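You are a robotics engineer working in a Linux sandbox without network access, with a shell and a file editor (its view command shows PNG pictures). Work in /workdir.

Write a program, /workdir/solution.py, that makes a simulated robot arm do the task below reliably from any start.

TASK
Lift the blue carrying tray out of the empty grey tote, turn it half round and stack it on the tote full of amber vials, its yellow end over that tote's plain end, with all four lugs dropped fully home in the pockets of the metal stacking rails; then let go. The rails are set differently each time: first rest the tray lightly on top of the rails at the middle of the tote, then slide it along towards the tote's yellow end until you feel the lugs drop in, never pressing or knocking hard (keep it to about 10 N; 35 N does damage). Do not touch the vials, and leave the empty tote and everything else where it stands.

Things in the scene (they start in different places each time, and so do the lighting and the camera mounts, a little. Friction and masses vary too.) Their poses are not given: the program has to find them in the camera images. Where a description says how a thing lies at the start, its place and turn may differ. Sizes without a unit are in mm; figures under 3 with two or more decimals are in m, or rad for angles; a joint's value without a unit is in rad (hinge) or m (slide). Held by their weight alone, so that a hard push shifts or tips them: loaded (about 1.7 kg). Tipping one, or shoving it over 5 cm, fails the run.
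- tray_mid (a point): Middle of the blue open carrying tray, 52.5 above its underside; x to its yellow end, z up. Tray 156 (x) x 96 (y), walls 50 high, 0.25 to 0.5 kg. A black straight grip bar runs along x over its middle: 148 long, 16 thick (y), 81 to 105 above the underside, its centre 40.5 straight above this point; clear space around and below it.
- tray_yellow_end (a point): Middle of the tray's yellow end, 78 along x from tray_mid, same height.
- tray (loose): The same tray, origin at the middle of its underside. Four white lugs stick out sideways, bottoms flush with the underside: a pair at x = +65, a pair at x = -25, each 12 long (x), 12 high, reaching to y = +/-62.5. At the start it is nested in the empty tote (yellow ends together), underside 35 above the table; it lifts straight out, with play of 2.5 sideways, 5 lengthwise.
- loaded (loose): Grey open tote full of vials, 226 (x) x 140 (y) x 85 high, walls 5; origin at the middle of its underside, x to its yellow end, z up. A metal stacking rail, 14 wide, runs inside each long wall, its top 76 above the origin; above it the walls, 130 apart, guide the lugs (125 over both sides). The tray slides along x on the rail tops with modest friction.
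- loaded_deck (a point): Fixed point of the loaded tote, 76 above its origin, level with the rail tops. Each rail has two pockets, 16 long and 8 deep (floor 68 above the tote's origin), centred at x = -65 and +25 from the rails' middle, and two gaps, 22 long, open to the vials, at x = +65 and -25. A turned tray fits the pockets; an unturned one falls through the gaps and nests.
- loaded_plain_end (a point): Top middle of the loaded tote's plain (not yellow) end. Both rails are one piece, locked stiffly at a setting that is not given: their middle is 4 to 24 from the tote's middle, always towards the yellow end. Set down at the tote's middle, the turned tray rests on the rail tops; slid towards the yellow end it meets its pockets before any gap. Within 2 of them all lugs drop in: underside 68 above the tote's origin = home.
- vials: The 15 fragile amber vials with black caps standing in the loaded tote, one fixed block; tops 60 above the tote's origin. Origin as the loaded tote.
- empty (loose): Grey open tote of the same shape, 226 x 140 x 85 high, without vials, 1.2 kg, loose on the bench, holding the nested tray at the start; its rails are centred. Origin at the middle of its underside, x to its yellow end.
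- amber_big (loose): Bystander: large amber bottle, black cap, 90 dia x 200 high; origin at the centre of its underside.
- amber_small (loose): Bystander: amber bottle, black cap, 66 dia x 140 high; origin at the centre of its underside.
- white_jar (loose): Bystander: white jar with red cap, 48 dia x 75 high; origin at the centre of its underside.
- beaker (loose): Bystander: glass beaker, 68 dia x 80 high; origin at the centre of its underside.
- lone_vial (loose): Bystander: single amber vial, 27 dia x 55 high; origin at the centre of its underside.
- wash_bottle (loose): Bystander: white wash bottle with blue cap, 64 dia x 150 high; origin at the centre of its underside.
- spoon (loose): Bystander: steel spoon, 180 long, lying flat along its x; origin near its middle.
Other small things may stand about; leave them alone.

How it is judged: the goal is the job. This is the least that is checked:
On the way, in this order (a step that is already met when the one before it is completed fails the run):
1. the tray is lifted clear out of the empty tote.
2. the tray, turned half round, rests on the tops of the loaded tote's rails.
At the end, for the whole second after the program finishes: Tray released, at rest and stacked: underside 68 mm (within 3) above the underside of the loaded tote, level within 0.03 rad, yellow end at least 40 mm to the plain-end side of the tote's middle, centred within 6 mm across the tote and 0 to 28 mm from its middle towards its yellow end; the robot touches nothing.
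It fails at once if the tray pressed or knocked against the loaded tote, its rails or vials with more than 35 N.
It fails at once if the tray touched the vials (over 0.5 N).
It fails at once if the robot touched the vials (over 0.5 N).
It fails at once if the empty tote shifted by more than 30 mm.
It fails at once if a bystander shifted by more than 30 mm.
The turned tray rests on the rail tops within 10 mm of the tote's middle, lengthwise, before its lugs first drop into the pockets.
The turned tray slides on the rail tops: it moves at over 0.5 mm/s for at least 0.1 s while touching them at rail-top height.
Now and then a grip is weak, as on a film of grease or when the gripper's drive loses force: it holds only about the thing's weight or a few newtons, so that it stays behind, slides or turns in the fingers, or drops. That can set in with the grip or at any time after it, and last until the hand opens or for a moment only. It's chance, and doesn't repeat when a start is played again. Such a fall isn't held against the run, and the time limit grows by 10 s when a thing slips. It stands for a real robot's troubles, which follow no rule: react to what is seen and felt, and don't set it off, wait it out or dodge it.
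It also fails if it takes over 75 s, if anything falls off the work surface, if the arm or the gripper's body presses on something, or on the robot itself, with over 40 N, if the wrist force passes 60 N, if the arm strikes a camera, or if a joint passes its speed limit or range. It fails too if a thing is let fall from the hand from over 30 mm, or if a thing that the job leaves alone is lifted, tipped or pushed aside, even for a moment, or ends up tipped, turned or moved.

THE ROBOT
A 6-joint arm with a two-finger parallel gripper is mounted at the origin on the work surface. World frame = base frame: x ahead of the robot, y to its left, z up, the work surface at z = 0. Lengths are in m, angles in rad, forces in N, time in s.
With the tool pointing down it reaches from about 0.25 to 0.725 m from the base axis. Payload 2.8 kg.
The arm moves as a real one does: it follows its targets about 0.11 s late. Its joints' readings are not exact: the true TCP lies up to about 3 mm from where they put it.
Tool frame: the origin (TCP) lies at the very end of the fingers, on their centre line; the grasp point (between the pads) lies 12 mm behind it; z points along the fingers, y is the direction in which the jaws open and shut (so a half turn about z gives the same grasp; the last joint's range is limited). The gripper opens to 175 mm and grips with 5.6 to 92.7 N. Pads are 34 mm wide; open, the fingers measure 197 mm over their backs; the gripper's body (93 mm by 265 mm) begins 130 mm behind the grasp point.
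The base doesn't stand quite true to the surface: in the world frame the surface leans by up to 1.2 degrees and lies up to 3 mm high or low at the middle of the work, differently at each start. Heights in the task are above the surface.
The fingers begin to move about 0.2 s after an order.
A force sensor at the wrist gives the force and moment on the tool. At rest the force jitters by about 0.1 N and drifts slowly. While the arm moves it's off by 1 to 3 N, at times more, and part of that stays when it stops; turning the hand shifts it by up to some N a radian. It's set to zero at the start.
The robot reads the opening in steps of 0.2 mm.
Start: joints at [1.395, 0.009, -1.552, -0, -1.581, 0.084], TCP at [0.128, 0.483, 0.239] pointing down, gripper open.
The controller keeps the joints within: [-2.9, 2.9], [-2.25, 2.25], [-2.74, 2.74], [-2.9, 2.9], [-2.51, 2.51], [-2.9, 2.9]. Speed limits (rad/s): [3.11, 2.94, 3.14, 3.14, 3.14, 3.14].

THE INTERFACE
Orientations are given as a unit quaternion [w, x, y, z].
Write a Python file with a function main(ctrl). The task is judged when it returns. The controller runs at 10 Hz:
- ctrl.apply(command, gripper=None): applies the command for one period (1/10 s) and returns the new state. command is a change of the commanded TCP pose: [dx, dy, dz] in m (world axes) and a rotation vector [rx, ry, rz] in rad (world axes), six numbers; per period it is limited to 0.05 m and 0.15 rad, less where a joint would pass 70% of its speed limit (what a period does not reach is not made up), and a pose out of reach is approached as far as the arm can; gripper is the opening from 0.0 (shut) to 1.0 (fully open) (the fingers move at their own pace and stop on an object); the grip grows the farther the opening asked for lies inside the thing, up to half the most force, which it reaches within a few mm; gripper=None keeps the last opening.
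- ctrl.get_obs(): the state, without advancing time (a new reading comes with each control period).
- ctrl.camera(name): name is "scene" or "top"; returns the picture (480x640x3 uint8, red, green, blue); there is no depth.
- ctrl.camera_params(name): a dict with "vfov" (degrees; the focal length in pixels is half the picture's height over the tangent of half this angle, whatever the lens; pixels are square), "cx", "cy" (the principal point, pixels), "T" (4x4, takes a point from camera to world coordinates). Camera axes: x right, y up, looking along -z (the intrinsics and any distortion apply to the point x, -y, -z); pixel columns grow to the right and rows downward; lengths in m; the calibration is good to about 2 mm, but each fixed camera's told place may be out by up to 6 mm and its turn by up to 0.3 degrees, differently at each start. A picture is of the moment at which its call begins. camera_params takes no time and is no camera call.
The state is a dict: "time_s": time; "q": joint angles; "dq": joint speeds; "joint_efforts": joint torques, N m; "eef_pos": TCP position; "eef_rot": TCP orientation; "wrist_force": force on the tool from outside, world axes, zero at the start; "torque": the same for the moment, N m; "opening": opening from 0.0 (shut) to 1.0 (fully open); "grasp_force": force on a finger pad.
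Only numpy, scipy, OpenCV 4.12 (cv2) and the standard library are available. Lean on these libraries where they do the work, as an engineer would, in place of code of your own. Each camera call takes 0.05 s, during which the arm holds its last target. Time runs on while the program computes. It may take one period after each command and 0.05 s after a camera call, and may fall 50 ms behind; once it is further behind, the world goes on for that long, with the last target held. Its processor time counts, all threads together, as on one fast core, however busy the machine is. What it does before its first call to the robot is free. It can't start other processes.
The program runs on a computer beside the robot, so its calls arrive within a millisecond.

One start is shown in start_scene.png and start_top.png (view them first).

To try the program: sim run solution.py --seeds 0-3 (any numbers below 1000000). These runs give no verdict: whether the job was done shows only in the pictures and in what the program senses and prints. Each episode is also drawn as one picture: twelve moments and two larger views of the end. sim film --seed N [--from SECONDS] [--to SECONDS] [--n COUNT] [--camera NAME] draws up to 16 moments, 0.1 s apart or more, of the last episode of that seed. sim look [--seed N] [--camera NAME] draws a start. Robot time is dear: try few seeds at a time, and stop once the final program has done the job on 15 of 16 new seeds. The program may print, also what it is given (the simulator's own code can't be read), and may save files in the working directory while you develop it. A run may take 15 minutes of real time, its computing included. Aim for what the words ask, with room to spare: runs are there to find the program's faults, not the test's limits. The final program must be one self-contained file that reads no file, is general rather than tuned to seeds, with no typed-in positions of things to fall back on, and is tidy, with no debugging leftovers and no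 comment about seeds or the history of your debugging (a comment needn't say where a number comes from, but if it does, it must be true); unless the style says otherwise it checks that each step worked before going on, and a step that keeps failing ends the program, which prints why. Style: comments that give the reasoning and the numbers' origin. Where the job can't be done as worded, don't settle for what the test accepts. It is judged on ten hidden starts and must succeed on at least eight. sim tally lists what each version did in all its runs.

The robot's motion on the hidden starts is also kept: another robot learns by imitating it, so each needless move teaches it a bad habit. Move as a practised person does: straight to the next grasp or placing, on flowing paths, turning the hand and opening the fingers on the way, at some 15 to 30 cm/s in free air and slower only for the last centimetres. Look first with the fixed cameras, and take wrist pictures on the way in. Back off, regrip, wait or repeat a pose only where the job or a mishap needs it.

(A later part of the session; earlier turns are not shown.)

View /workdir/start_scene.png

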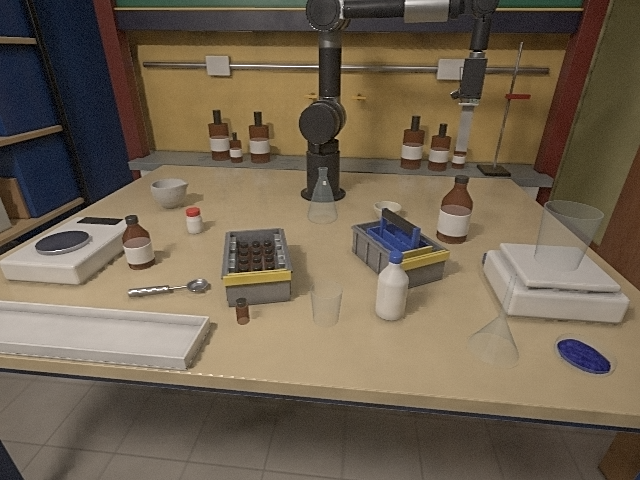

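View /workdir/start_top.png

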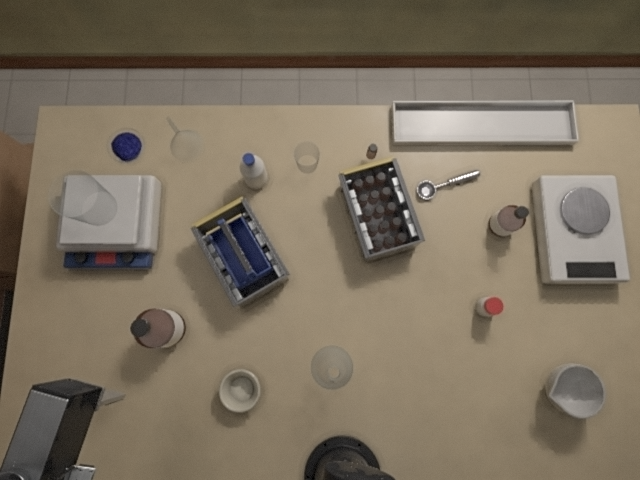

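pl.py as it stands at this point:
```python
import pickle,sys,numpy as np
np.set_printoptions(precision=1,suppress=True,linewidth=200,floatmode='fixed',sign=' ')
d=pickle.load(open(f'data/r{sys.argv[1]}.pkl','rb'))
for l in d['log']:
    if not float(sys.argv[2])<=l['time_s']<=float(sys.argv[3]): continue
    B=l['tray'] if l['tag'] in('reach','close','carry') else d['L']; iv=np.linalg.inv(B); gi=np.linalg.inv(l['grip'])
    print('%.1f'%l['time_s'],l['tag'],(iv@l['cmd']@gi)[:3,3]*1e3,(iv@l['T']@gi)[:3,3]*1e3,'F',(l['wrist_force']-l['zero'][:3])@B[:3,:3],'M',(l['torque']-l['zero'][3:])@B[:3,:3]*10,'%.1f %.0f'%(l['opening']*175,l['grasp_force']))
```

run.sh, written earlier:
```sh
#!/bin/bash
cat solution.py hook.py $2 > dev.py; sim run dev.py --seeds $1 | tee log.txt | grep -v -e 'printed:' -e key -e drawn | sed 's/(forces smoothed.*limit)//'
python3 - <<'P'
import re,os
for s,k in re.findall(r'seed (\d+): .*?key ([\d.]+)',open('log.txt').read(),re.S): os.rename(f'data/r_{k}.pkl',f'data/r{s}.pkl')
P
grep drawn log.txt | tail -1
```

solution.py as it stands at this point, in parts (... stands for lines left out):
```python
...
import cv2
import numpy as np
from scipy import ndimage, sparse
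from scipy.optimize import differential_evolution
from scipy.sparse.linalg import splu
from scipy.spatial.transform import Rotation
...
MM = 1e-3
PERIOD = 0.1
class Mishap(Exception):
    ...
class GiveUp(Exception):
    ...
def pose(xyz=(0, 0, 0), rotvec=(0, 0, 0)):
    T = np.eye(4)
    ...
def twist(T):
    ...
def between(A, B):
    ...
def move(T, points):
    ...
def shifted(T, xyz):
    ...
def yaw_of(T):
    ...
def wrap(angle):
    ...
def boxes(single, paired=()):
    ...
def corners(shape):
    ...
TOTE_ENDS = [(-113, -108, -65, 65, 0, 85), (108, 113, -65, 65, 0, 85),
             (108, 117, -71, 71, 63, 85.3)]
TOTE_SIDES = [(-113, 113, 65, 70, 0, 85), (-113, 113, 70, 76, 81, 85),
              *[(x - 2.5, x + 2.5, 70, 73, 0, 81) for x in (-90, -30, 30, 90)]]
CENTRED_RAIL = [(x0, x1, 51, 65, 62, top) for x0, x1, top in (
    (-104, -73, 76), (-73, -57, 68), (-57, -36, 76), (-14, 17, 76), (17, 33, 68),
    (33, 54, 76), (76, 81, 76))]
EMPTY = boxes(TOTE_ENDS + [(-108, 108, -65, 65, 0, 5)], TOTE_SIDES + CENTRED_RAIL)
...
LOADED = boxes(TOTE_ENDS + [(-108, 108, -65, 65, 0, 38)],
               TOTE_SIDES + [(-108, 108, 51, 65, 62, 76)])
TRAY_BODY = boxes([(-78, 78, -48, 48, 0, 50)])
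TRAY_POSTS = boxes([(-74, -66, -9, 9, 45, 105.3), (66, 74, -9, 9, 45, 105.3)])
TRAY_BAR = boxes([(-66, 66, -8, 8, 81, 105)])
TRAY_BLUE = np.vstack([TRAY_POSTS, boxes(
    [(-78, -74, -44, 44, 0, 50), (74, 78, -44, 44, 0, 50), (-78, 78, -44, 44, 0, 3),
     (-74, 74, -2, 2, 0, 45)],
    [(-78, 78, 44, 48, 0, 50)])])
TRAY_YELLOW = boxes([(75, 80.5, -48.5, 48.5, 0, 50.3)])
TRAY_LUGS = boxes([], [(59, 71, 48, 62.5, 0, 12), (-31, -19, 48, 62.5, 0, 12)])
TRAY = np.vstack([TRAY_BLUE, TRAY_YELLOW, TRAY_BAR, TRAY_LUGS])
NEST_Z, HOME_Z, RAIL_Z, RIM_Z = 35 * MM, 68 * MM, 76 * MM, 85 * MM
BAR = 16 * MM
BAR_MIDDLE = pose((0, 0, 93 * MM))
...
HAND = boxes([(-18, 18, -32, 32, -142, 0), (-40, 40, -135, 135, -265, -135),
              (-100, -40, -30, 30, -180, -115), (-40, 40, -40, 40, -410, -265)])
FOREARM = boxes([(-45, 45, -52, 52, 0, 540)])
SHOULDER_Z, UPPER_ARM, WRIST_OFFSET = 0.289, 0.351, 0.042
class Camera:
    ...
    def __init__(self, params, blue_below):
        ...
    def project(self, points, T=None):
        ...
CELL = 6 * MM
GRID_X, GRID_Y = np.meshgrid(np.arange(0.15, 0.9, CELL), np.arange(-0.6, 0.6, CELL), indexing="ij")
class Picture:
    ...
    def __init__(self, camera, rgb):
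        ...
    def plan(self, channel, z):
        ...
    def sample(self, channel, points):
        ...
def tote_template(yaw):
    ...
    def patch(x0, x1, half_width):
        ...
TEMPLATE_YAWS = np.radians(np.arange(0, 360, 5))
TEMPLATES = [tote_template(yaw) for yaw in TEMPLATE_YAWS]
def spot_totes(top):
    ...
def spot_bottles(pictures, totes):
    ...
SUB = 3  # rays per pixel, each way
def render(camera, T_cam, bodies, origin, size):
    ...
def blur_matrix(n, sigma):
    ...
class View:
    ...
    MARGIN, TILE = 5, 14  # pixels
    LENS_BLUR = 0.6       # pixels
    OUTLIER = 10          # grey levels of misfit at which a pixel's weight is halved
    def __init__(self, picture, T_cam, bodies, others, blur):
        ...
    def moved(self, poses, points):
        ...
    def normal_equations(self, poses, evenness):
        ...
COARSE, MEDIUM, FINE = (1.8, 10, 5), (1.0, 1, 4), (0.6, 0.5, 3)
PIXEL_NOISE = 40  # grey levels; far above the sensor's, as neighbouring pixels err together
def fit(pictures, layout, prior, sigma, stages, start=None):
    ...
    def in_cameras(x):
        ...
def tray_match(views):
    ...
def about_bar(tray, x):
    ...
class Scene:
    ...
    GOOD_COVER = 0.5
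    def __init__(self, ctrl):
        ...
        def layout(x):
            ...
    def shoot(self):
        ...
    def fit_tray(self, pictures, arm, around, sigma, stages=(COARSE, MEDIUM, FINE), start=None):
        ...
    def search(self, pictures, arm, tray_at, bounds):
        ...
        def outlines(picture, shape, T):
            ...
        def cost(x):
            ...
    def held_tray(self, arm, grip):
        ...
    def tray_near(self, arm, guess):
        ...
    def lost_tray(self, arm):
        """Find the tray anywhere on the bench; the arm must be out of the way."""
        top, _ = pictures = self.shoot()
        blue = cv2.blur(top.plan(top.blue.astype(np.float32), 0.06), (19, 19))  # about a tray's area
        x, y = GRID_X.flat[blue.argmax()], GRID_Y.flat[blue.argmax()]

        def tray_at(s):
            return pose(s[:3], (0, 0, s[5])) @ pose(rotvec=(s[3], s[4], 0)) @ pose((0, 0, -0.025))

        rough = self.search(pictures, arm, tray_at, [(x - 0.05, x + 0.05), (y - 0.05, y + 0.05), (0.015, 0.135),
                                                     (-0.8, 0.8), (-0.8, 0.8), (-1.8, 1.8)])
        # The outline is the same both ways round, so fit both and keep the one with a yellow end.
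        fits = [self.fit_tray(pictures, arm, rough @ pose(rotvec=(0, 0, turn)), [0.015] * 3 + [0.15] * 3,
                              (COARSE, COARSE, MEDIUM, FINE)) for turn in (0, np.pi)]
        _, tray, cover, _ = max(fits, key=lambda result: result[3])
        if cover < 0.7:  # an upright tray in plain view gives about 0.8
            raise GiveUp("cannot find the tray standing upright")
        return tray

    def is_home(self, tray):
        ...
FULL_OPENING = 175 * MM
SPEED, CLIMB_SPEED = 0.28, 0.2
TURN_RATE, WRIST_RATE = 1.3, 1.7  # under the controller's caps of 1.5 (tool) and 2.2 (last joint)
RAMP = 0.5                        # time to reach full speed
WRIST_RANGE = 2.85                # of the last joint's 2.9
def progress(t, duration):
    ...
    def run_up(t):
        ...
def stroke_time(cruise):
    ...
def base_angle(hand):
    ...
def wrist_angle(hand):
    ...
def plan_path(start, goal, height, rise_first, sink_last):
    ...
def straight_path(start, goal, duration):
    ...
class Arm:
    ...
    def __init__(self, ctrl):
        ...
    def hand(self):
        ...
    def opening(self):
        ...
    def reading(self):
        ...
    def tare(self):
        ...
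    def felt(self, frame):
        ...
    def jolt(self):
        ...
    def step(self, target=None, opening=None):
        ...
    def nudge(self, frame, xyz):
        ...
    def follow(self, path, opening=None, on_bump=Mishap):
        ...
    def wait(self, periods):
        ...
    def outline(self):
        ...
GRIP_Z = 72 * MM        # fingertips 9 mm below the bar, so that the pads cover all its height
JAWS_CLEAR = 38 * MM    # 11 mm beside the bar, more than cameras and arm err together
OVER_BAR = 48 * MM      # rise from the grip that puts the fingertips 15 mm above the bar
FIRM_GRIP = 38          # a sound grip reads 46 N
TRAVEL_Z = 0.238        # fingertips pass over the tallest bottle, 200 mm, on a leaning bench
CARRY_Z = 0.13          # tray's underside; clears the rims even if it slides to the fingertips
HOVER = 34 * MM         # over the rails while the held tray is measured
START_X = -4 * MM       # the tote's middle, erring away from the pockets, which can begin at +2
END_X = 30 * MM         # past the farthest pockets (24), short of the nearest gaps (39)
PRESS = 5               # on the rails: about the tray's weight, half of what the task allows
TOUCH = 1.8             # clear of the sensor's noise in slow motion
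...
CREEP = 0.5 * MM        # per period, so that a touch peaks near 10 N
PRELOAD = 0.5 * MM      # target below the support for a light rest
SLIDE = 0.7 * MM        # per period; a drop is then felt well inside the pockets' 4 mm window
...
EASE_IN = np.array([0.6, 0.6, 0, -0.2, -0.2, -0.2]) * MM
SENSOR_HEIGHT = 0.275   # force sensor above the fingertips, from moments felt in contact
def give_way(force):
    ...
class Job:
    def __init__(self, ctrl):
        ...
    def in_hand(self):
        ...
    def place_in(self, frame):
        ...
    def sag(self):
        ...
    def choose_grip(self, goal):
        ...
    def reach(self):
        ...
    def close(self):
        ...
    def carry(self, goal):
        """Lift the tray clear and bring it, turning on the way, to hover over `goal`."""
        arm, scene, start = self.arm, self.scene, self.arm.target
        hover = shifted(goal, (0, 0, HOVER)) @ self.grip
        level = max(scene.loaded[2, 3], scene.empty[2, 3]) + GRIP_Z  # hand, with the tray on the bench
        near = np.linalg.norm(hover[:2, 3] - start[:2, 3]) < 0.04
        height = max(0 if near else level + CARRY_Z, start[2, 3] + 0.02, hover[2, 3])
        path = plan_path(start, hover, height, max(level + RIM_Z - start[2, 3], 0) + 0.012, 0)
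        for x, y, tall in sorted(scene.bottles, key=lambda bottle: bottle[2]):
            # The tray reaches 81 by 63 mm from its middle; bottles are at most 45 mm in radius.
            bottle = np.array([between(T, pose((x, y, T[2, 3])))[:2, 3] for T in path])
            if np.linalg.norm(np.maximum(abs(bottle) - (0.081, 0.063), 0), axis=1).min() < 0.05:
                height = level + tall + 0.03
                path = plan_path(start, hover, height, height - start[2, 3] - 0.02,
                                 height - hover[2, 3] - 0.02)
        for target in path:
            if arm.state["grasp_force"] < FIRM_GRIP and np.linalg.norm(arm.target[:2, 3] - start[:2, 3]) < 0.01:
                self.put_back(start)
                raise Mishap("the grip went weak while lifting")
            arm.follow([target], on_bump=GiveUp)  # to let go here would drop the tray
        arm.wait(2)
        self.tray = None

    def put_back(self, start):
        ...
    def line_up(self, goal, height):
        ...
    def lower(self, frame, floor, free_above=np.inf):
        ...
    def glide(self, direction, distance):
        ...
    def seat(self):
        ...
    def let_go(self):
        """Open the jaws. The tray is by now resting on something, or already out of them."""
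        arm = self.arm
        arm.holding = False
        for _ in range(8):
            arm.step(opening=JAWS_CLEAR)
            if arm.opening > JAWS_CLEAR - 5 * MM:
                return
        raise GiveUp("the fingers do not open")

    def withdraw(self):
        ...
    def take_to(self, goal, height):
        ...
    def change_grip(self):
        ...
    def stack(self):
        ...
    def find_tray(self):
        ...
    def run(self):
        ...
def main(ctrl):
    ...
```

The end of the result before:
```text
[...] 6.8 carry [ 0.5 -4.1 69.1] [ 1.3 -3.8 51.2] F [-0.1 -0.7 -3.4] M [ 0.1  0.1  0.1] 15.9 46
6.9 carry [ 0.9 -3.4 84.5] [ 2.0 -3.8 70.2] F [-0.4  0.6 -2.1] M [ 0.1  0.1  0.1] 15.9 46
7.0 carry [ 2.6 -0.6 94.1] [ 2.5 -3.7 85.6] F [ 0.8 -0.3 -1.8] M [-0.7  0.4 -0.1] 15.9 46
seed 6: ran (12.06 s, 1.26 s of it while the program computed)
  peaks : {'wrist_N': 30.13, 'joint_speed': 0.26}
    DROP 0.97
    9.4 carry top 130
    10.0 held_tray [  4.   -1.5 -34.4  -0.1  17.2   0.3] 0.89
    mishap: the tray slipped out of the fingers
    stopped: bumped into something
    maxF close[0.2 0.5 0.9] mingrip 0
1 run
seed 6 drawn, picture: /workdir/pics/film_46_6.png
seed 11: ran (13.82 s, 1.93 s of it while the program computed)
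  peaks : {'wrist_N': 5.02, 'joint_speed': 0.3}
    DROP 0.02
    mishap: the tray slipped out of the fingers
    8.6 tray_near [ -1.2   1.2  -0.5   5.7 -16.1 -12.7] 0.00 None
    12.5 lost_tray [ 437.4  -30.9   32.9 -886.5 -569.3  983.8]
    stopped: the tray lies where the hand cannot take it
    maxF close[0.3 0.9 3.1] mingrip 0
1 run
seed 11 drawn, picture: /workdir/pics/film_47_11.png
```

```bash
cd /workdir; python3 pl.py 6 9 13; sim film --seed 11 --from 7.2 --to 8.7 --n 12
```

View /workdir/pics/film_47_11.png

```text
9.1 carry [  97.2 -437.1   82.4] [  96.1 -422.8   92.8] F [ 0.9 -1.0 -1.3] M [-1.8 -1.6  0.1] 15.9 46
9.2 carry [  98.3 -442.2   76.1] [  97.9 -436.7   85.6] F [ 0.6 -2.2 -2.3] M [-2.9 -0.3  0.0] 15.9 46
9.2 carry [  98.4 -442.9   75.0] [  98.3 -441.9   79.0] F [ 0.0 -0.7 -3.7] M [-1.5 -0.0  0.2] 15.9 46
9.3 carry [  98.4 -442.9   75.0] [  98.6 -442.1   76.2] F [-0.4  0.2 -3.6] M [-0.0  0.0  0.2] 15.9 46
9.4 carry [  98.4 -442.9   75.0] [  98.2 -442.4   76.1] F [-0.5  0.4 -0.2] M [ 0.3  0.5  0.3] 19.6 0
10.1 line_up [-6.5  1.5 76.0] [-6.3  1.7 76.1] F [ 0.1 -0.4  1.5] M [-0.2  0.3  0.1] 0.5 1
10.2 let_go [-6.5  1.5 76.0] [-6.3  1.7 76.0] F [-0.2 -0.2  7.3] M [ 0.2  2.2  0.3] 0.5 4
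10.3 let_go [-6.5  1.5 76.0] [-6.3  1.6 76.0] F [-0.1 -0.4  7.2] M [-0.0  2.3  0.1] 0.5 4
10.4 let_go [-6.5  1.5 76.0] [-6.2 -0.3 76.6] F [ -1.8 -18.8  31.3] M [-47.7   5.9   0.6] 16.0 15
10.5 let_go [-6.5  1.5 76.0] [-6.4 -0.1 76.3] F [-0.6  0.6 -1.7] M [ 0.7  0.9  0.0] 34.4 0
10.6  [-6.5  1.5 76.8] [-6.7  1.1 76.0] F [ 0.4 -2.3  1.7] M [-5.1 -0.2  0.1] 37.6 1
10.7  [-6.5  1.5 82.1] [-6.4  1.3 76.3] F [ 0.3  0.1 -1.3] M [ 0.4 -0.3  0.1] 37.9 0
10.8  [-6.4  1.3 76.3] [-5.7  1.7 79.0] F [ 0.9  0.3  1.3] M [ 0.9 -1.4  0.1] 38.1 0
picture: /workdir/pics/part_0_11.png
```

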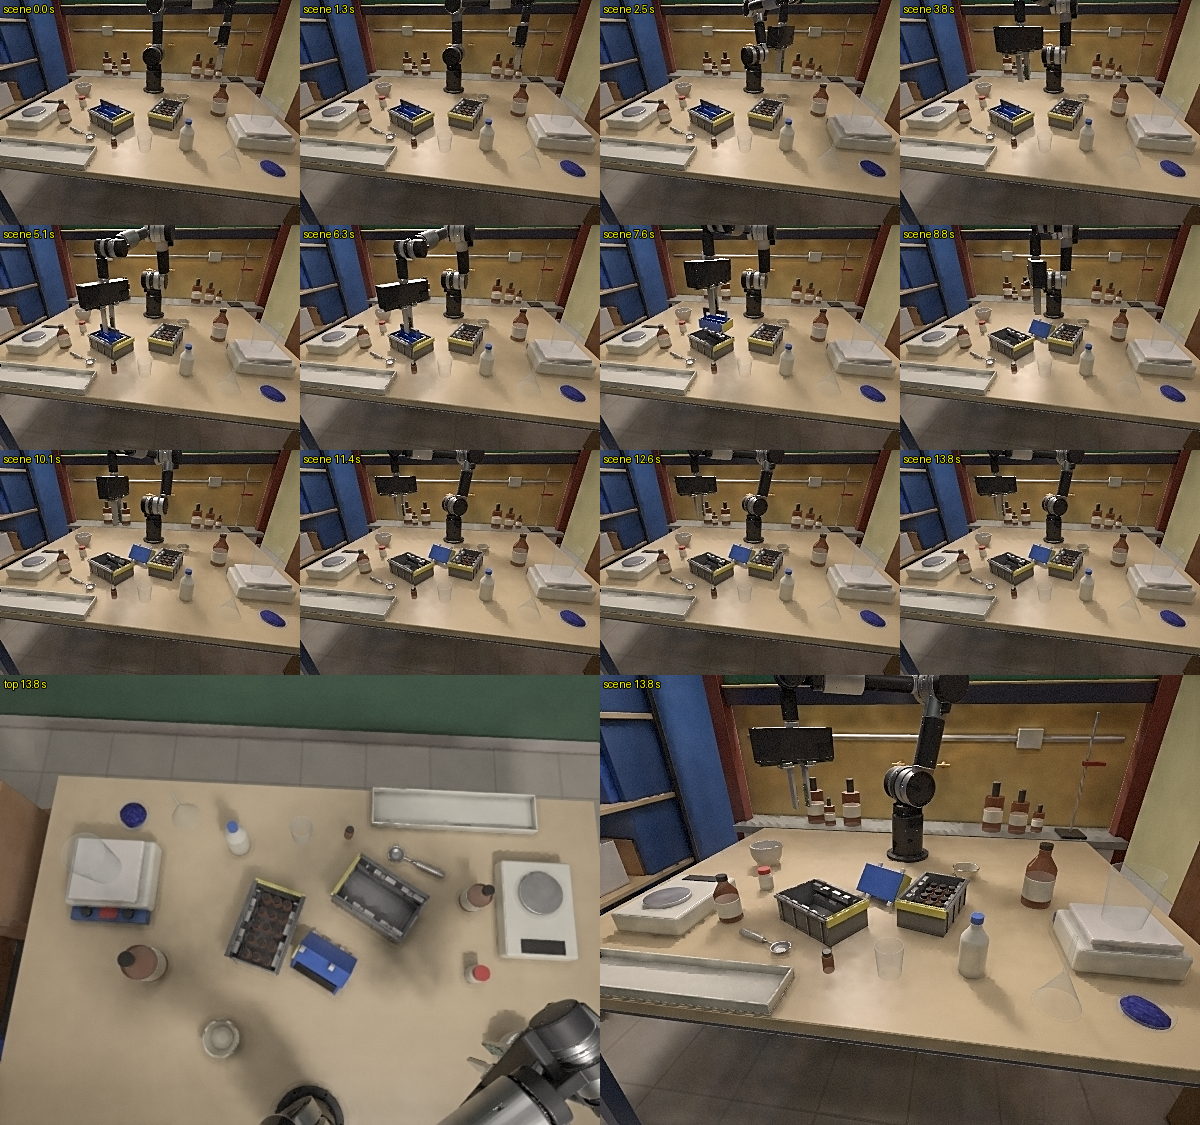

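```bash
cd /workdir; python3 - <<'E'
s=open('solution.py').read()
def R(a,b):
    global s
    assert a in s,a
    s=s.replace(a,b)
R('''        arm.holding = False
        for _ in range(8):''','''        arm.holding = False
        if arm.opening < BAR / 2:  # the shut tips may stand on the fallen tray's bar and would drag it
            arm.follow(straight_path(arm.target, shifted(arm.target, (0, 0, 0.015)), 0.3))
        for _ in range(8):''')
R('''            if arm.state["grasp_force"] < FIRM_GRIP and np.linalg.norm(arm.target[:2, 3] - start[:2, 3]) < 0.01:''',
'''            # Once under way, the nearest safe place for a weakly held tray is the goal.
            lifting = np.linalg.norm(arm.target[:2, 3] - start[:2, 3]) < 0.01
            if lifting and arm.state["grasp_force"] < FIRM_GRIP:''')
R('''        rough = self.search(pictures, arm, tray_at, [(x - 0.05, x + 0.05), (y - 0.05, y + 0.05), (0.015, 0.135),
                                                     (-0.8, 0.8), (-0.8, 0.8), (-1.8, 1.8)])''',
'''        rough = self.search(pictures, arm, tray_at,
                            [(x - 0.05, x + 0.05), (y - 0.05, y + 0.05), (0.015, 0.135),
                             (-0.8, 0.8), (-0.8, 0.8), (-1.8, 1.8)])''')
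R("# Once under way, the nearest safe place for a weakly held tray is the goal.","# A grip that weakens during the lift is renewed; once under way, press on to the goal.")
open('solution.py','w').write(s)
E
sed -i 's/^FRAC=.*/FRAC=[.97]/' drop.py; ./run.sh 6 drop.py;  ./run.sh 12 drop.py; python3 - <<'E'
import pickle,numpy as np
for s in (16,17,13):
    d=pickle.load(open(f'/workdir/data/r{s}.pkl','rb')); L=d['log']; P=np.array([l['eef_pos'] for l in L]); v=np.linalg.norm(np.diff(P,axis=0),axis=1)*1000
    print(s,' '.join('%d'%x for x in v.round()[:100]))
E
sed -n 1,135p solution.py
```

```text
seed 6: ran (31.62 s, 2.42 s of it while the program computed)
  peaks : {'wrist_N': 7.39, 'joint_speed': 0.26}
    DROP 0.97
    9.4 carry top 130
    9.8 held_tray [  3.4  -1.4 -34.   -0.   10.4   1.1] 0.89
    mishap: the tray slipped out of the fingers
    14.8 lost_tray [ 563.6  251.8   78.2   14.3   -7.8 3070.5]
    19.9 carry top 130
    20.1 held_tray [-0.6  0.6  0.1  0.1  0.2  0.6] 0.89
    23.1 lower [-3.7 -0.1 78.7]
    27.7 glide (True, array([24.8, -0.1, 76.7]))
    28.9 lower [25.6  0.1 70.2]
    the lugs dropped 8.5 mm, 26 mm from the middle
    30.3 tray_near [ 0.2 -0.  -0.2 -1.7  4.7  4.4] 0.86 [-25.9  -0.3  69.9  -2.    5.5   4.5]
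    the tray is stacked
    maxF close[0.2 0.7 0.9] lower[0.7 1.2 6.1] seat[0.5 0.9 4.5] glide[1.2 1.2 7.9] mingrip 0
1 run
seed 6 drawn, picture: /workdir/pics/film_48_6.png
seed 12: ran (31.74 s, 2.44 s of it while the program computed)
  peaks : {'wrist_N': 7.21, 'joint_speed': 0.3}
    DROP 0.97
    8.5 carry top 131
    8.9 held_tray [ -2.3  -3.3 -30.3   0.1 -37.8  -1.7] 0.82
    11.5 lower [-3.7  0.3 80.9]
    mishap: the tray slipped out of the fingers
    17.1 lost_tray [ 448.4 -275.3   82.3  -70.6   60.3 2943. ]
    22.1 carry top 131
    22.3 held_tray [ -1.6  -4.5  -2.8  -0.1 -21.4   1. ] 0.83
    25.2 lower [-3.7  0.2 79.7]
    27.9 glide (True, array([10.6,  0.7, 78. ]))
    29.0 lower [12.2  0.4 71.9]
    the lugs dropped 7.9 mm, 12 mm from the middle
    30.4 tray_near [ 0.1 -0.1 -0.7 -8.2  2.8 -0.2] 0.79 [-12.3  -1.3  71.2  -8.2   4.6  -0.2]
    the tray is stacked
    maxF close[1.2 3.  2.6] lower[2.  1.4 5.5] seat[0.7 1.2 5.4] glide[1.8 4.6 8.9] mingrip 0
1 run
seed 12 drawn, picture: /workdir/pics/film_49_12.png
16 1 4 9 14 17 18 18 18 18 18 18 18 18 18 18 18 18 18 18 17 15 11 13 18 20 20 19 16 12 6 2 0 0 0 0 0 0 0 0 0 0 0 0 0 0 0 3 10 18 20 18 15 12 17 24 28 28 28 28 28 28 28 28 28 28 28 28 28 26 20 14 7 2 1 2 1 4 6 6 3 1 0 0 1 1 0 0 1 1 1 0 0 1 1 1 1 0 1 0 1
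17 1 6 15 22 27 28 28 28 28 28 28 28 28 28 28 28 28 28 28 28 28 28 28 28 28 28 27 23 16 14 17 19 20 19 17 12 6 2 0 0 0 0 0 0 0 0 0 2 1 1 0 0 0 0 1 4 11 17 19 19 15 10 9 11 13 14 14 14 14 14 14 14 14 14 14 14 14 14 13 13 13 13 13 12 10 9 6 2 1 2 1 4 7 7 4 1 0 0 1 0
13 1 6 15 22 27 28 28 28 28 28 28 28 28 28 28 28 27 24 18 14 17 19 20 19 17 12 6 2 0 0 0 0 0 0 0 0 0 0 0 0 0 0 3 11 18 19 16 12 6 1 0 0 0 0 0 0 0 0 0 0 0 0 0 1 1 0 1 1 4 7 9 6 1 0 0 1 1 1 1 1 1 1 0 0 0 0 0 0 0 0 0 4 11 16 15 9 3 1 1 1
"""Lift the blue tray out of the empty tote and stack it, turned, on the loaded tote.

1. Both fixed cameras find the totes: box models are rendered and moved until they
   match the pictures, which also gives the bench's lean and the cameras' mutual error.
2. The hand takes the grip bar, centring itself by feel so as not to push the tote.
3. The cameras are only good to some 6 mm and the lugs have 2.5 mm of play, so the held
   tray is measured once more just above the loaded tote, where the error is common to both.
4. The rest is touch: down onto the rails, along them at about 5 N, down into the pockets.
If the tray slips from the fingers it is found again and the job goes on from there.

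Poses are 4x4 matrices. Box tables are in mm, everything else is in m, rad, N and s.
"""
import cv2
import numpy as np
from scipy import ndimage, sparse
from scipy.optimize import differential_evolution
from scipy.sparse.linalg import splu
from scipy.spatial.transform import Rotation

cv2.setNumThreads(1)  # the time of all threads is charged, so more of them gain nothing
MM = 1e-3
PERIOD = 0.1


class Mishap(Exception):
    """A step went wrong in a way that a fresh grasp may cure."""


class GiveUp(Exception):
    """The job cannot be carried on safely."""


# ---------------------------------------------------------------- geometry

def pose(xyz=(0, 0, 0), rotvec=(0, 0, 0)):
    T = np.eye(4)
    T[:3, :3] = cv2.Rodrigues(np.array(rotvec, float))[0]
    T[:3, 3] = xyz
    return T


def twist(T):
    """Inverse of pose(): translation and rotation vector as six numbers."""
    return np.r_[T[:3, 3], Rotation.from_matrix(T[:3, :3]).as_rotvec()]


def between(A, B):
    """Pose B in the frame of A."""
    return np.linalg.inv(A) @ B


def move(T, points):
    return points @ T[:3, :3].T + T[:3, 3]


def shifted(T, xyz):
    return pose(xyz) @ T


def yaw_of(T):
    return np.arctan2(T[1, 0], T[0, 0])


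def wrap(angle):
    return (angle + np.pi) % (2 * np.pi) - np.pi


def boxes(single, paired=()):
    """A shape from rows (x0, x1, y0, y1, z0, z1) in mm; paired rows are mirrored in y."""
    mirrored = [(x0, x1, -y1, -y0, z0, z1) for x0, x1, y0, y1, z0, z1 in paired]
    return np.array([*single, *paired, *mirrored], float).reshape(-1, 3, 2) * MM


def corners(shape):
    return shape[:, np.arange(3), np.array(list(np.ndindex(2, 2, 2)))]


# Main sizes are the task's. Lips, ribs, yellow bands, posts, divider, the tray's wall
# thickness and the rails' ends and depth were measured in the camera pictures.
TOTE_ENDS = [(-113, -108, -65, 65, 0, 85), (108, 113, -65, 65, 0, 85),
             (108, 117, -71, 71, 63, 85.3)]
TOTE_SIDES = [(-113, 113, 65, 70, 0, 85), (-113, 113, 70, 76, 81, 85),
              *[(x - 2.5, x + 2.5, 70, 73, 0, 81) for x in (-90, -30, 30, 90)]]
CENTRED_RAIL = [(x0, x1, 51, 65, 62, top) for x0, x1, top in (
    (-104, -73, 76), (-73, -57, 68), (-57, -36, 76), (-14, 17, 76), (17, 33, 68),
    (33, 54, 76), (76, 81, 76))]
EMPTY = boxes(TOTE_ENDS + [(-108, 108, -65, 65, 0, 5)], TOTE_SIDES + CENTRED_RAIL)
# The loaded tote's rail setting is unknown, so its rails are drawn as plain strips.
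LOADED = boxes(TOTE_ENDS + [(-108, 108, -65, 65, 0, 38)],
               TOTE_SIDES + [(-108, 108, 51, 65, 62, 76)])
TRAY_BODY = boxes([(-78, 78, -48, 48, 0, 50)])
TRAY_POSTS = boxes([(-74, -66, -9, 9, 45, 105.3), (66, 74, -9, 9, 45, 105.3)])
TRAY_BAR = boxes([(-66, 66, -8, 8, 81, 105)])
TRAY_BLUE = np.vstack([TRAY_POSTS, boxes(
    [(-78, -74, -44, 44, 0, 50), (74, 78, -44, 44, 0, 50), (-78, 78, -44, 44, 0, 3),
     (-74, 74, -2, 2, 0, 45)],
    [(-78, 78, 44, 48, 0, 50)])])
TRAY_YELLOW = boxes([(75, 80.5, -48.5, 48.5, 0, 50.3)])
TRAY_LUGS = boxes([], [(59, 71, 48, 62.5, 0, 12), (-31, -19, 48, 62.5, 0, 12)])
TRAY = np.vstack([TRAY_BLUE, TRAY_YELLOW, TRAY_BAR, TRAY_LUGS])
NEST_Z, HOME_Z, RAIL_Z, RIM_Z = 35 * MM, 68 * MM, 76 * MM, 85 * MM
BAR = 16 * MM
BAR_MIDDLE = pose((0, 0, 93 * MM))

# Outlines of the robot, only to mask what it hides. Link lengths were fitted to its joint
# readings, thicknesses read from pictures. HAND: fingers, body, bracket, wrist (tool frame).
HAND = boxes([(-18, 18, -32, 32, -142, 0), (-40, 40, -135, 135, -265, -135),
              (-100, -40, -30, 30, -180, -115), (-40, 40, -40, 40, -410, -265)])
FOREARM = boxes([(-45, 45, -52, 52, 0, 540)])
SHOULDER_Z, UPPER_ARM, WRIST_OFFSET = 0.289, 0.351, 0.042


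# ---------------------------------------------------------------- pictures

class Camera:
    """Pinhole model; straight edges stay straight in both cameras."""

    def __init__(self, params, blue_below):
        self.blue_below = blue_below
        self.T = np.array(params["T"], float)
        self.f = 240 / np.tan(np.radians(params["vfov"]) / 2)
        self.centre = np.array([params["cx"], params["cy"]])

    def project(self, points, T=None):
        T = self.T if T is None else T
        p = (points - T[:3, 3]) @ T[:3, :3]
        return self.centre + self.f * p[..., :2] * [1, -1] / -p[..., 2:]


# Plan-view grid over the part of the bench that the arm can reach.
CELL = 6 * MM
GRID_X, GRID_Y = np.meshgrid(np.arange(0.15, 0.9, CELL), np.arange(-0.6, 0.6, CELL), indexing="ij")


class Picture:
```

```bash
cd /workdir; for p in "3 .0045" "5 -.0055"; do set -- $p; cat > wall.py <<E

_h=Scene.held_tray
Scene.held_tray=lambda s,a,g:_h(s,a,g)@pose((0,$2,0))
E
./run.sh $1 wall.py; done
```

```text
seed 3: ran (22.89 s, 1.09 s of it while the program computed)
  peaks : {'wrist_N': 7.57, 'joint_speed': 0.45}
    mishap: the grip went weak while lifting
    6.5 tray_near [ 0.1 -0.1 -0.8 -6.3  3.1 -0.3] 0.85 [  -39.3  -386.7    34.2    -3.7     6.5 -1178.7]
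    10.6 carry top 129
    10.8 held_tray [2.2 1.5 0.7 0.3 0.3 0.2] 0.88
    12.9 lower [-3.6  0.3 83.8]
    14.9 glide (True, array([-3.4, -6.6, 81.6]))
    16.2 lower [-3.9 -6.4 75. ]
    19.1 glide (True, array([12.9, -5.9, 73.4]))
    20.2 lower [13.9 -6.4 67. ]
    the lugs dropped 7.9 mm, 14 mm from the middle
    21.6 tray_near [-0.1 -4.4  0.5 22.3  4.1 -8.1] 0.93 [-14.4   4.1  67.6  22.4   5.5  -8.2]
    the tray is stacked
    maxF close[0.6 1.6 1.7] lower[1.2 1.3 6.7] seat[1.4 1.3 6.7] glide[ 3.2  2.9 11.3] mingrip 12
1 run
seed 3 drawn, picture: /workdir/pics/film_50_3.png
seed 5: ran (21.31 s, 1.11 s of it while the program computed)
  peaks : {'wrist_N': 9.11, 'joint_speed': 0.19}
    8.2 carry top 133
    8.4 held_tray [ 2.1 -0.7  0.9  0.5  2.5  1. ] 0.89
    10.0 lower [-3.7 -0.1 86.2]
    11.0 glide (True, array([-4.9,  5.3, 84. ]))
    13.0 lower [-3.9  6.  77.4]
    17.4 glide (True, array([23.8,  6.1, 75.7]))
    18.6 lower [24.9  5.9 69.2]
    the lugs dropped 8.2 mm, 25 mm from the middle
    20.0 tray_near [-0.   4.7  0.4  9.2 -5.4 -1.7] 0.92 [-24.4  -0.4  69.6   9.4  -4.6  -1.7]
    the tray is stacked
    maxF close[0.4 0.9 1. ] lower[1.7 1.2 8.6] seat[0.6 1.5 6.1] glide[ 2.3  4.  11.9] mingrip 46
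1 run
seed 5 drawn, picture: /workdir/pics/film_51_5.png
```

```bash
cd /workdir; sim run solution.py --seeds 100-107 | sed 's/(forces smoothed.*limit)//' | grep -v printed:
```

```text
seed 100: ran (21.27 s, 1.07 s of it while the program computed)
  peaks : {'wrist_N': 7.09, 'joint_speed': 0.52}
    the lugs dropped 8.2 mm, 18 mm from the middle
    the tray is stacked
seed 101: ran (17.51 s, 0.91 s of it while the program computed)
  peaks : {'wrist_N': 10.91, 'joint_speed': 0.26}
    the lugs dropped 7.9 mm, 5 mm from the middle
    the tray is stacked
seed 102: ran (19.94 s, 1.04 s of it while the program computed)
  peaks : {'wrist_N': 6.54, 'joint_speed': 0.31}
    the lugs dropped 7.9 mm, 17 mm from the middle
    the tray is stacked
seed 103: ran (20.2 s, 1.0 s of it while the program computed)
  peaks : {'wrist_N': 4.44, 'joint_speed': 0.5}
    the lugs dropped 8.0 mm, 19 mm from the middle
    the tray is stacked
seed 104: ran (20.81 s, 1.01 s of it while the program computed)
  peaks : {'wrist_N': 4.72, 'joint_speed': 0.29}
    the lugs dropped 8.4 mm, 22 mm from the middle
    the tray is stacked
seed 105: ran (19.92 s, 0.92 s of it while the program computed)
  peaks : {'wrist_N': 5.7, 'joint_speed': 0.34}
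    the lugs dropped 8.1 mm, 5 mm from the middle
    the tray is stacked
seed 106: ran (19.29 s, 0.99 s of it while the program computed)
  peaks : {'wrist_N': 6.42, 'joint_speed': 0.35}
    the lugs dropped 8.0 mm, 7 mm from the middle
    the tray is stacked
seed 107: ran (19.92 s, 1.02 s of it while the program computed)
  peaks : {'wrist_N': 7.77, 'joint_speed': 0.32}
    the lugs dropped 8.1 mm, 8 mm from the middle
    the tray is stacked
seed 100 drawn, picture: /workdir/pics/film_59_100.png
seed 101 drawn, picture: /workdir/pics/film_59_101.png
seed 102 drawn, picture: /workdir/pics/film_59_102.png
seed 103 drawn, picture: /workdir/pics/film_59_103.png
seed 104 drawn, picture: /workdir/pics/film_59_104.png
seed 105 drawn, picture: /workdir/pics/film_59_105.png
seed 106 drawn, picture: /workdir/pics/film_59_106.png
seed 107 drawn, picture: /workdir/pics/film_59_107.png
8 run
```

```bash
cd /workdir; sim run solution.py --seeds 108-115 | sed 's/(forces smoothed.*limit)//' | grep -v -e printed: -e drawn; python3 - <<'E'
import cv2,glob,numpy as np
t=[]
for s in range(100,116):
    im=cv2.imread(sorted(glob.glob(f'pics/film_*_{s}.png'))[-1])[675+110:675+330,600+90:600+510]
    im=cv2.resize((255*(im/255)**.75).astype(np.uint8),None,fx=1.15,fy=1.15,interpolation=cv2.INTER_CUBIC); cv2.putText(im,str(s),(5,20),0,.6,(0,255,255),2); t.append(im)
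cv2.imwrite('z.png',np.vstack([np.hstack(t[i:i+4]) for i in range(0,16,4)]))
E
sim tally solution.py | tail -8
```

View /workdir/z.png

```text
seed 108: ran (20.33 s, 0.93 s of it while the program computed)
  peaks : {'wrist_N': 9.11, 'joint_speed': 0.31}
    the lugs dropped 8.0 mm, 9 mm from the middle
    the tray is stacked
seed 109: ran (17.44 s, 0.84 s of it while the program computed)
  peaks : {'wrist_N': 8.4, 'joint_speed': 0.31}
    the lugs dropped 8.0 mm, 8 mm from the middle
    the tray is stacked
seed 110: ran (19.09 s, 0.89 s of it while the program computed)
  peaks : {'wrist_N': 8.35, 'joint_speed': 0.4}
    the lugs dropped 7.9 mm, 16 mm from the middle
    the tray is stacked
seed 111: ran (20.06 s, 0.96 s of it while the program computed)
  peaks : {'wrist_N': 7.07, 'joint_speed': 0.27}
    the lugs dropped 8.1 mm, 14 mm from the middle
    the tray is stacked
seed 112: ran (21.42 s, 0.92 s of it while the program computed)
  peaks : {'wrist_N': 6.69, 'joint_speed': 0.3}
    the lugs dropped 8.0 mm, 20 mm from the middle
    the tray is stacked
seed 113: ran (19.12 s, 0.82 s of it while the program computed)
  peaks : {'wrist_N': 7.2, 'joint_speed': 0.27}
    the lugs dropped 8.1 mm, 8 mm from the middle
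    the tray is stacked
seed 114: ran (18.07 s, 0.88 s of it while the program computed)
  peaks : {'wrist_N': 10.6, 'joint_speed': 0.3}
    the lugs dropped 8.0 mm, 8 mm from the middle
    the tray is stacked
seed 115: ran (17.49 s, 0.89 s of it while the program computed)
  peaks : {'wrist_N': 5.1, 'joint_speed': 0.24}
    the lugs dropped 8.0 mm, 7 mm from the middle
    the tray is stacked
8 run
version 8, dev.py: 8 runs, on seeds 10-17; peak wrist force 10 N, highest fall 0 mm, largest shift of a thing to be left alone 1 mm
version 9, dev.py: 2 runs, on seeds 16-17; peak wrist force 7 N, highest fall 0 mm, largest shift of a thing to be left alone 0 mm
version 10, dev.py: 1 runs, on seeds 6; peak wrist force 30 N, highest fall 15 mm, largest shift of a thing to be left alone 0 mm
version 11, dev.py: 1 runs, on seeds 11; peak wrist force 5 N, highest fall 27 mm, largest shift of a thing to be left alone 1 mm
version 12, dev.py: 2 runs, on seeds 6,12; peak wrist force 7 N, highest fall 21 mm, largest shift of a thing to be left alone 0 mm
version 13, dev.py: 1 runs, on seeds 3; peak wrist force 8 N, highest fall 0 mm, largest shift of a thing to be left alone 0 mm
version 14, dev.py: 1 runs, on seeds 5; peak wrist force 9 N, highest fall 0 mm, largest shift of a thing to be left alone 0 mm
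version 15, solution.py as it stands: 16 runs, on seeds 100-115; peak wrist force 11 N, highest fall 0 mm, largest shift of a thing to be left alone 1 mm
```

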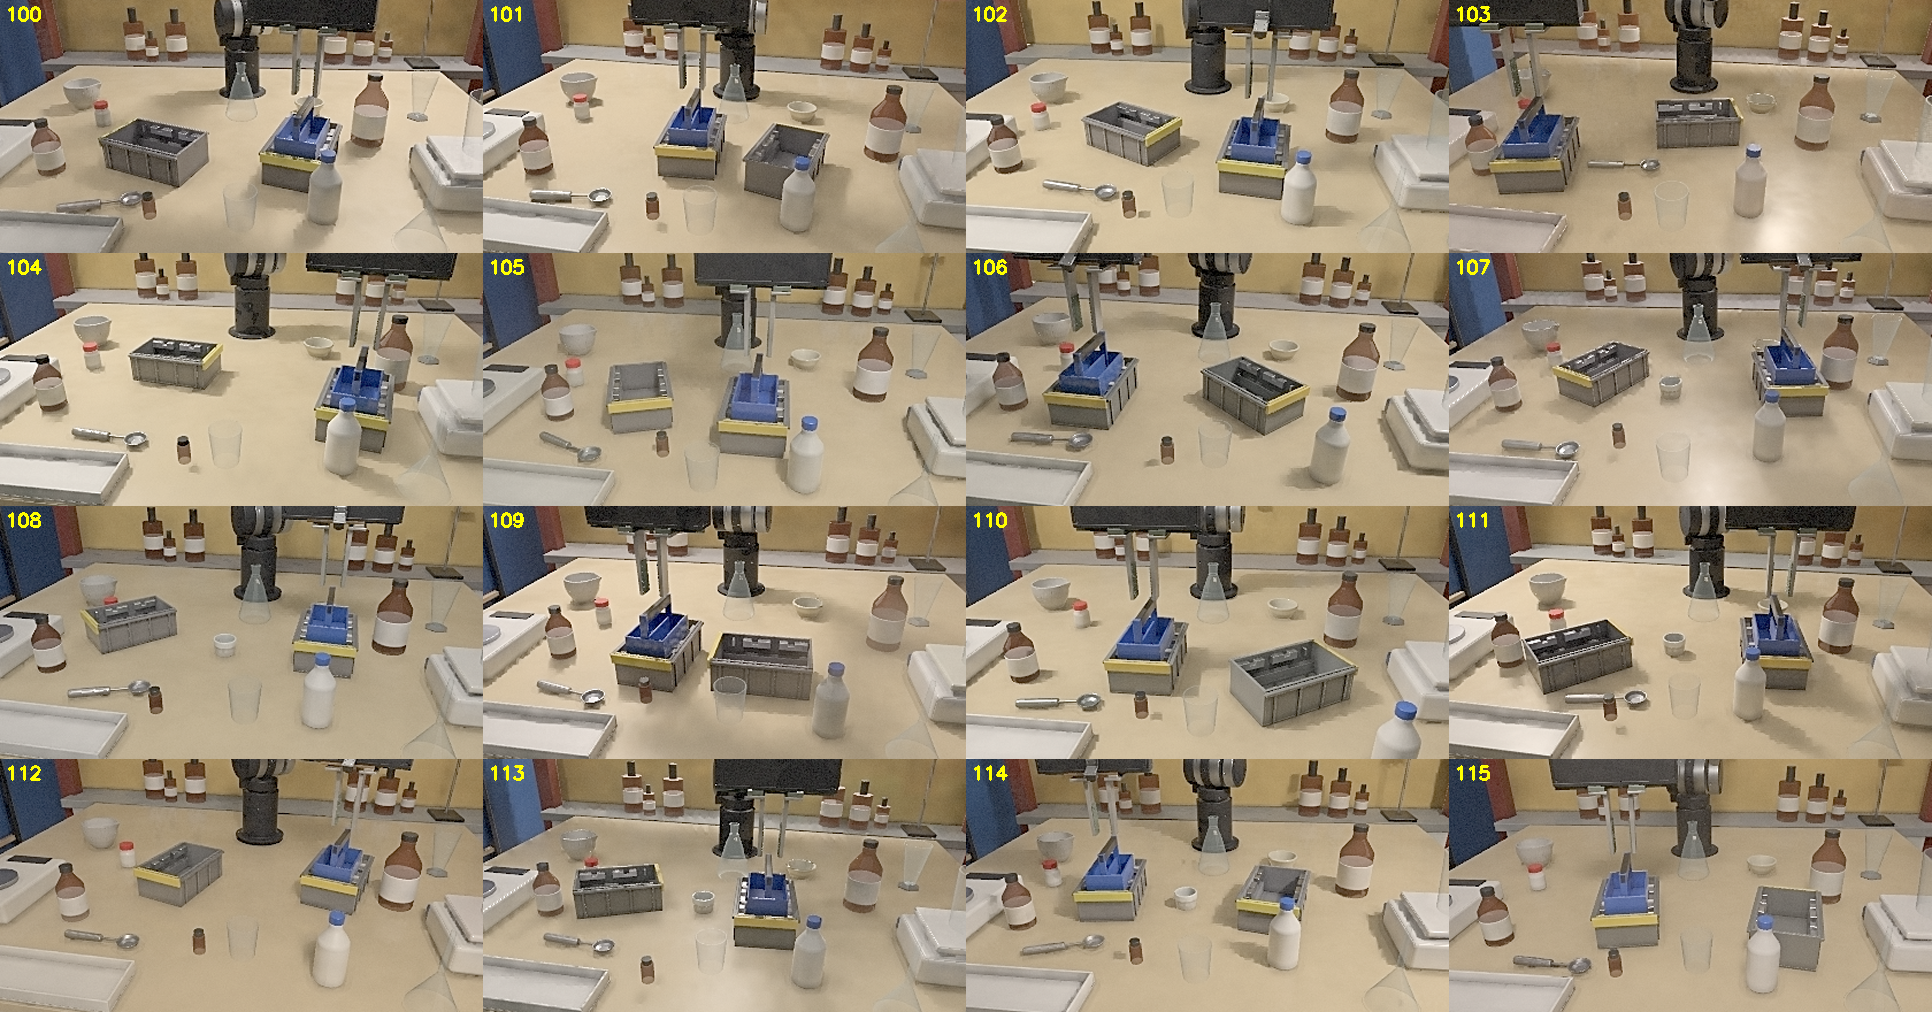

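```bash
cd /workdir; sim tally | cut -c1-190; python3 - <<'E'
import solution as S,pickle,numpy as np,cv2,glob
o=[]
for f in glob.glob('data/r*.pkl'):
    d=pickle.load(open(f,'rb')); top=S.Picture(S.Camera(d['par'][0],-.45),d['pics'][0][3])
    l,w=top.plan(top.light,.085),top.plan(top.warm,.085); g=np.clip(-w/.15,0,1)*np.clip(-l/.2,0,1); y=np.clip(w/.15,0,1)
    sc=np.array([cv2.filter2D(g,-1,a)+cv2.filter2D(y,-1,b) for a,b in S.TEMPLATES]).max(0); r=[]
    for _ in range(3):
        k=sc.argmax(); r.append(sc.flat[k]); sc[np.hypot(S.GRID_X-S.GRID_X.flat[k],S.GRID_Y-S.GRID_Y.flat[k])<.13]=0
    o.append(r)
print(np.min(o,0),np.max(o,0))
E
grep -n -i -E "seed|debug|pickle|open\(" solution.py; wc -l solution.py
```

```text
versions 1-3: 15 runs
version 4, dev.py: 4 runs, on seeds 0-3; peak wrist force 20 N, highest fall 0 mm, largest shift of a thing to be left alone 1 mm
version 5, dev.py: 4 runs, on seeds 0-3; peak wrist force 13 N, highest fall 0 mm, largest shift of a thing to be left alone 1 mm
version 6, dev.py: 6 runs, on seeds 2-7; peak wrist force 12 N, highest fall 0 mm, largest shift of a thing to be left alone 1 mm
version 7, dev.py: 6 runs, on seeds 4-9; peak wrist force 18 N, highest fall 95 mm, largest shift of a thing to be left alone 6 mm
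version 8, dev.py: 8 runs, on seeds 10-17; peak wrist force 10 N, highest fall 0 mm, largest shift of a thing to be left alone 1 mm
version 9, dev.py: 2 runs, on seeds 16-17; peak wrist force 7 N, highest fall 0 mm, largest shift of a thing to be left alone 0 mm
version 10, dev.py: 1 runs, on seeds 6; peak wrist force 30 N, highest fall 15 mm, largest shift of a thing to be left alone 0 mm
version 11, dev.py: 1 runs, on seeds 11; peak wrist force 5 N, highest fall 27 mm, largest shift of a thing to be left alone 1 mm
version 12, dev.py: 2 runs, on seeds 6,12; peak wrist force 7 N, highest fall 21 mm, largest shift of a thing to be left alone 0 mm
version 13, dev.py: 1 runs, on seeds 3; peak wrist force 8 N, highest fall 0 mm, largest shift of a thing to be left alone 0 mm
version 14, dev.py: 1 runs, on seeds 5; peak wrist force 9 N, highest fall 0 mm, largest shift of a thing to be left alone 0 mm
version 15, solution.py as it stands: 16 runs, on seeds 100-115; peak wrist force 11 N, highest fall 0 mm, largest shift of a thing to be left alone 1 mm
[2.0496147 1.5895183 0.8445082] [2.5182254 2.2834482 1.0758256]
987 solution.py
```

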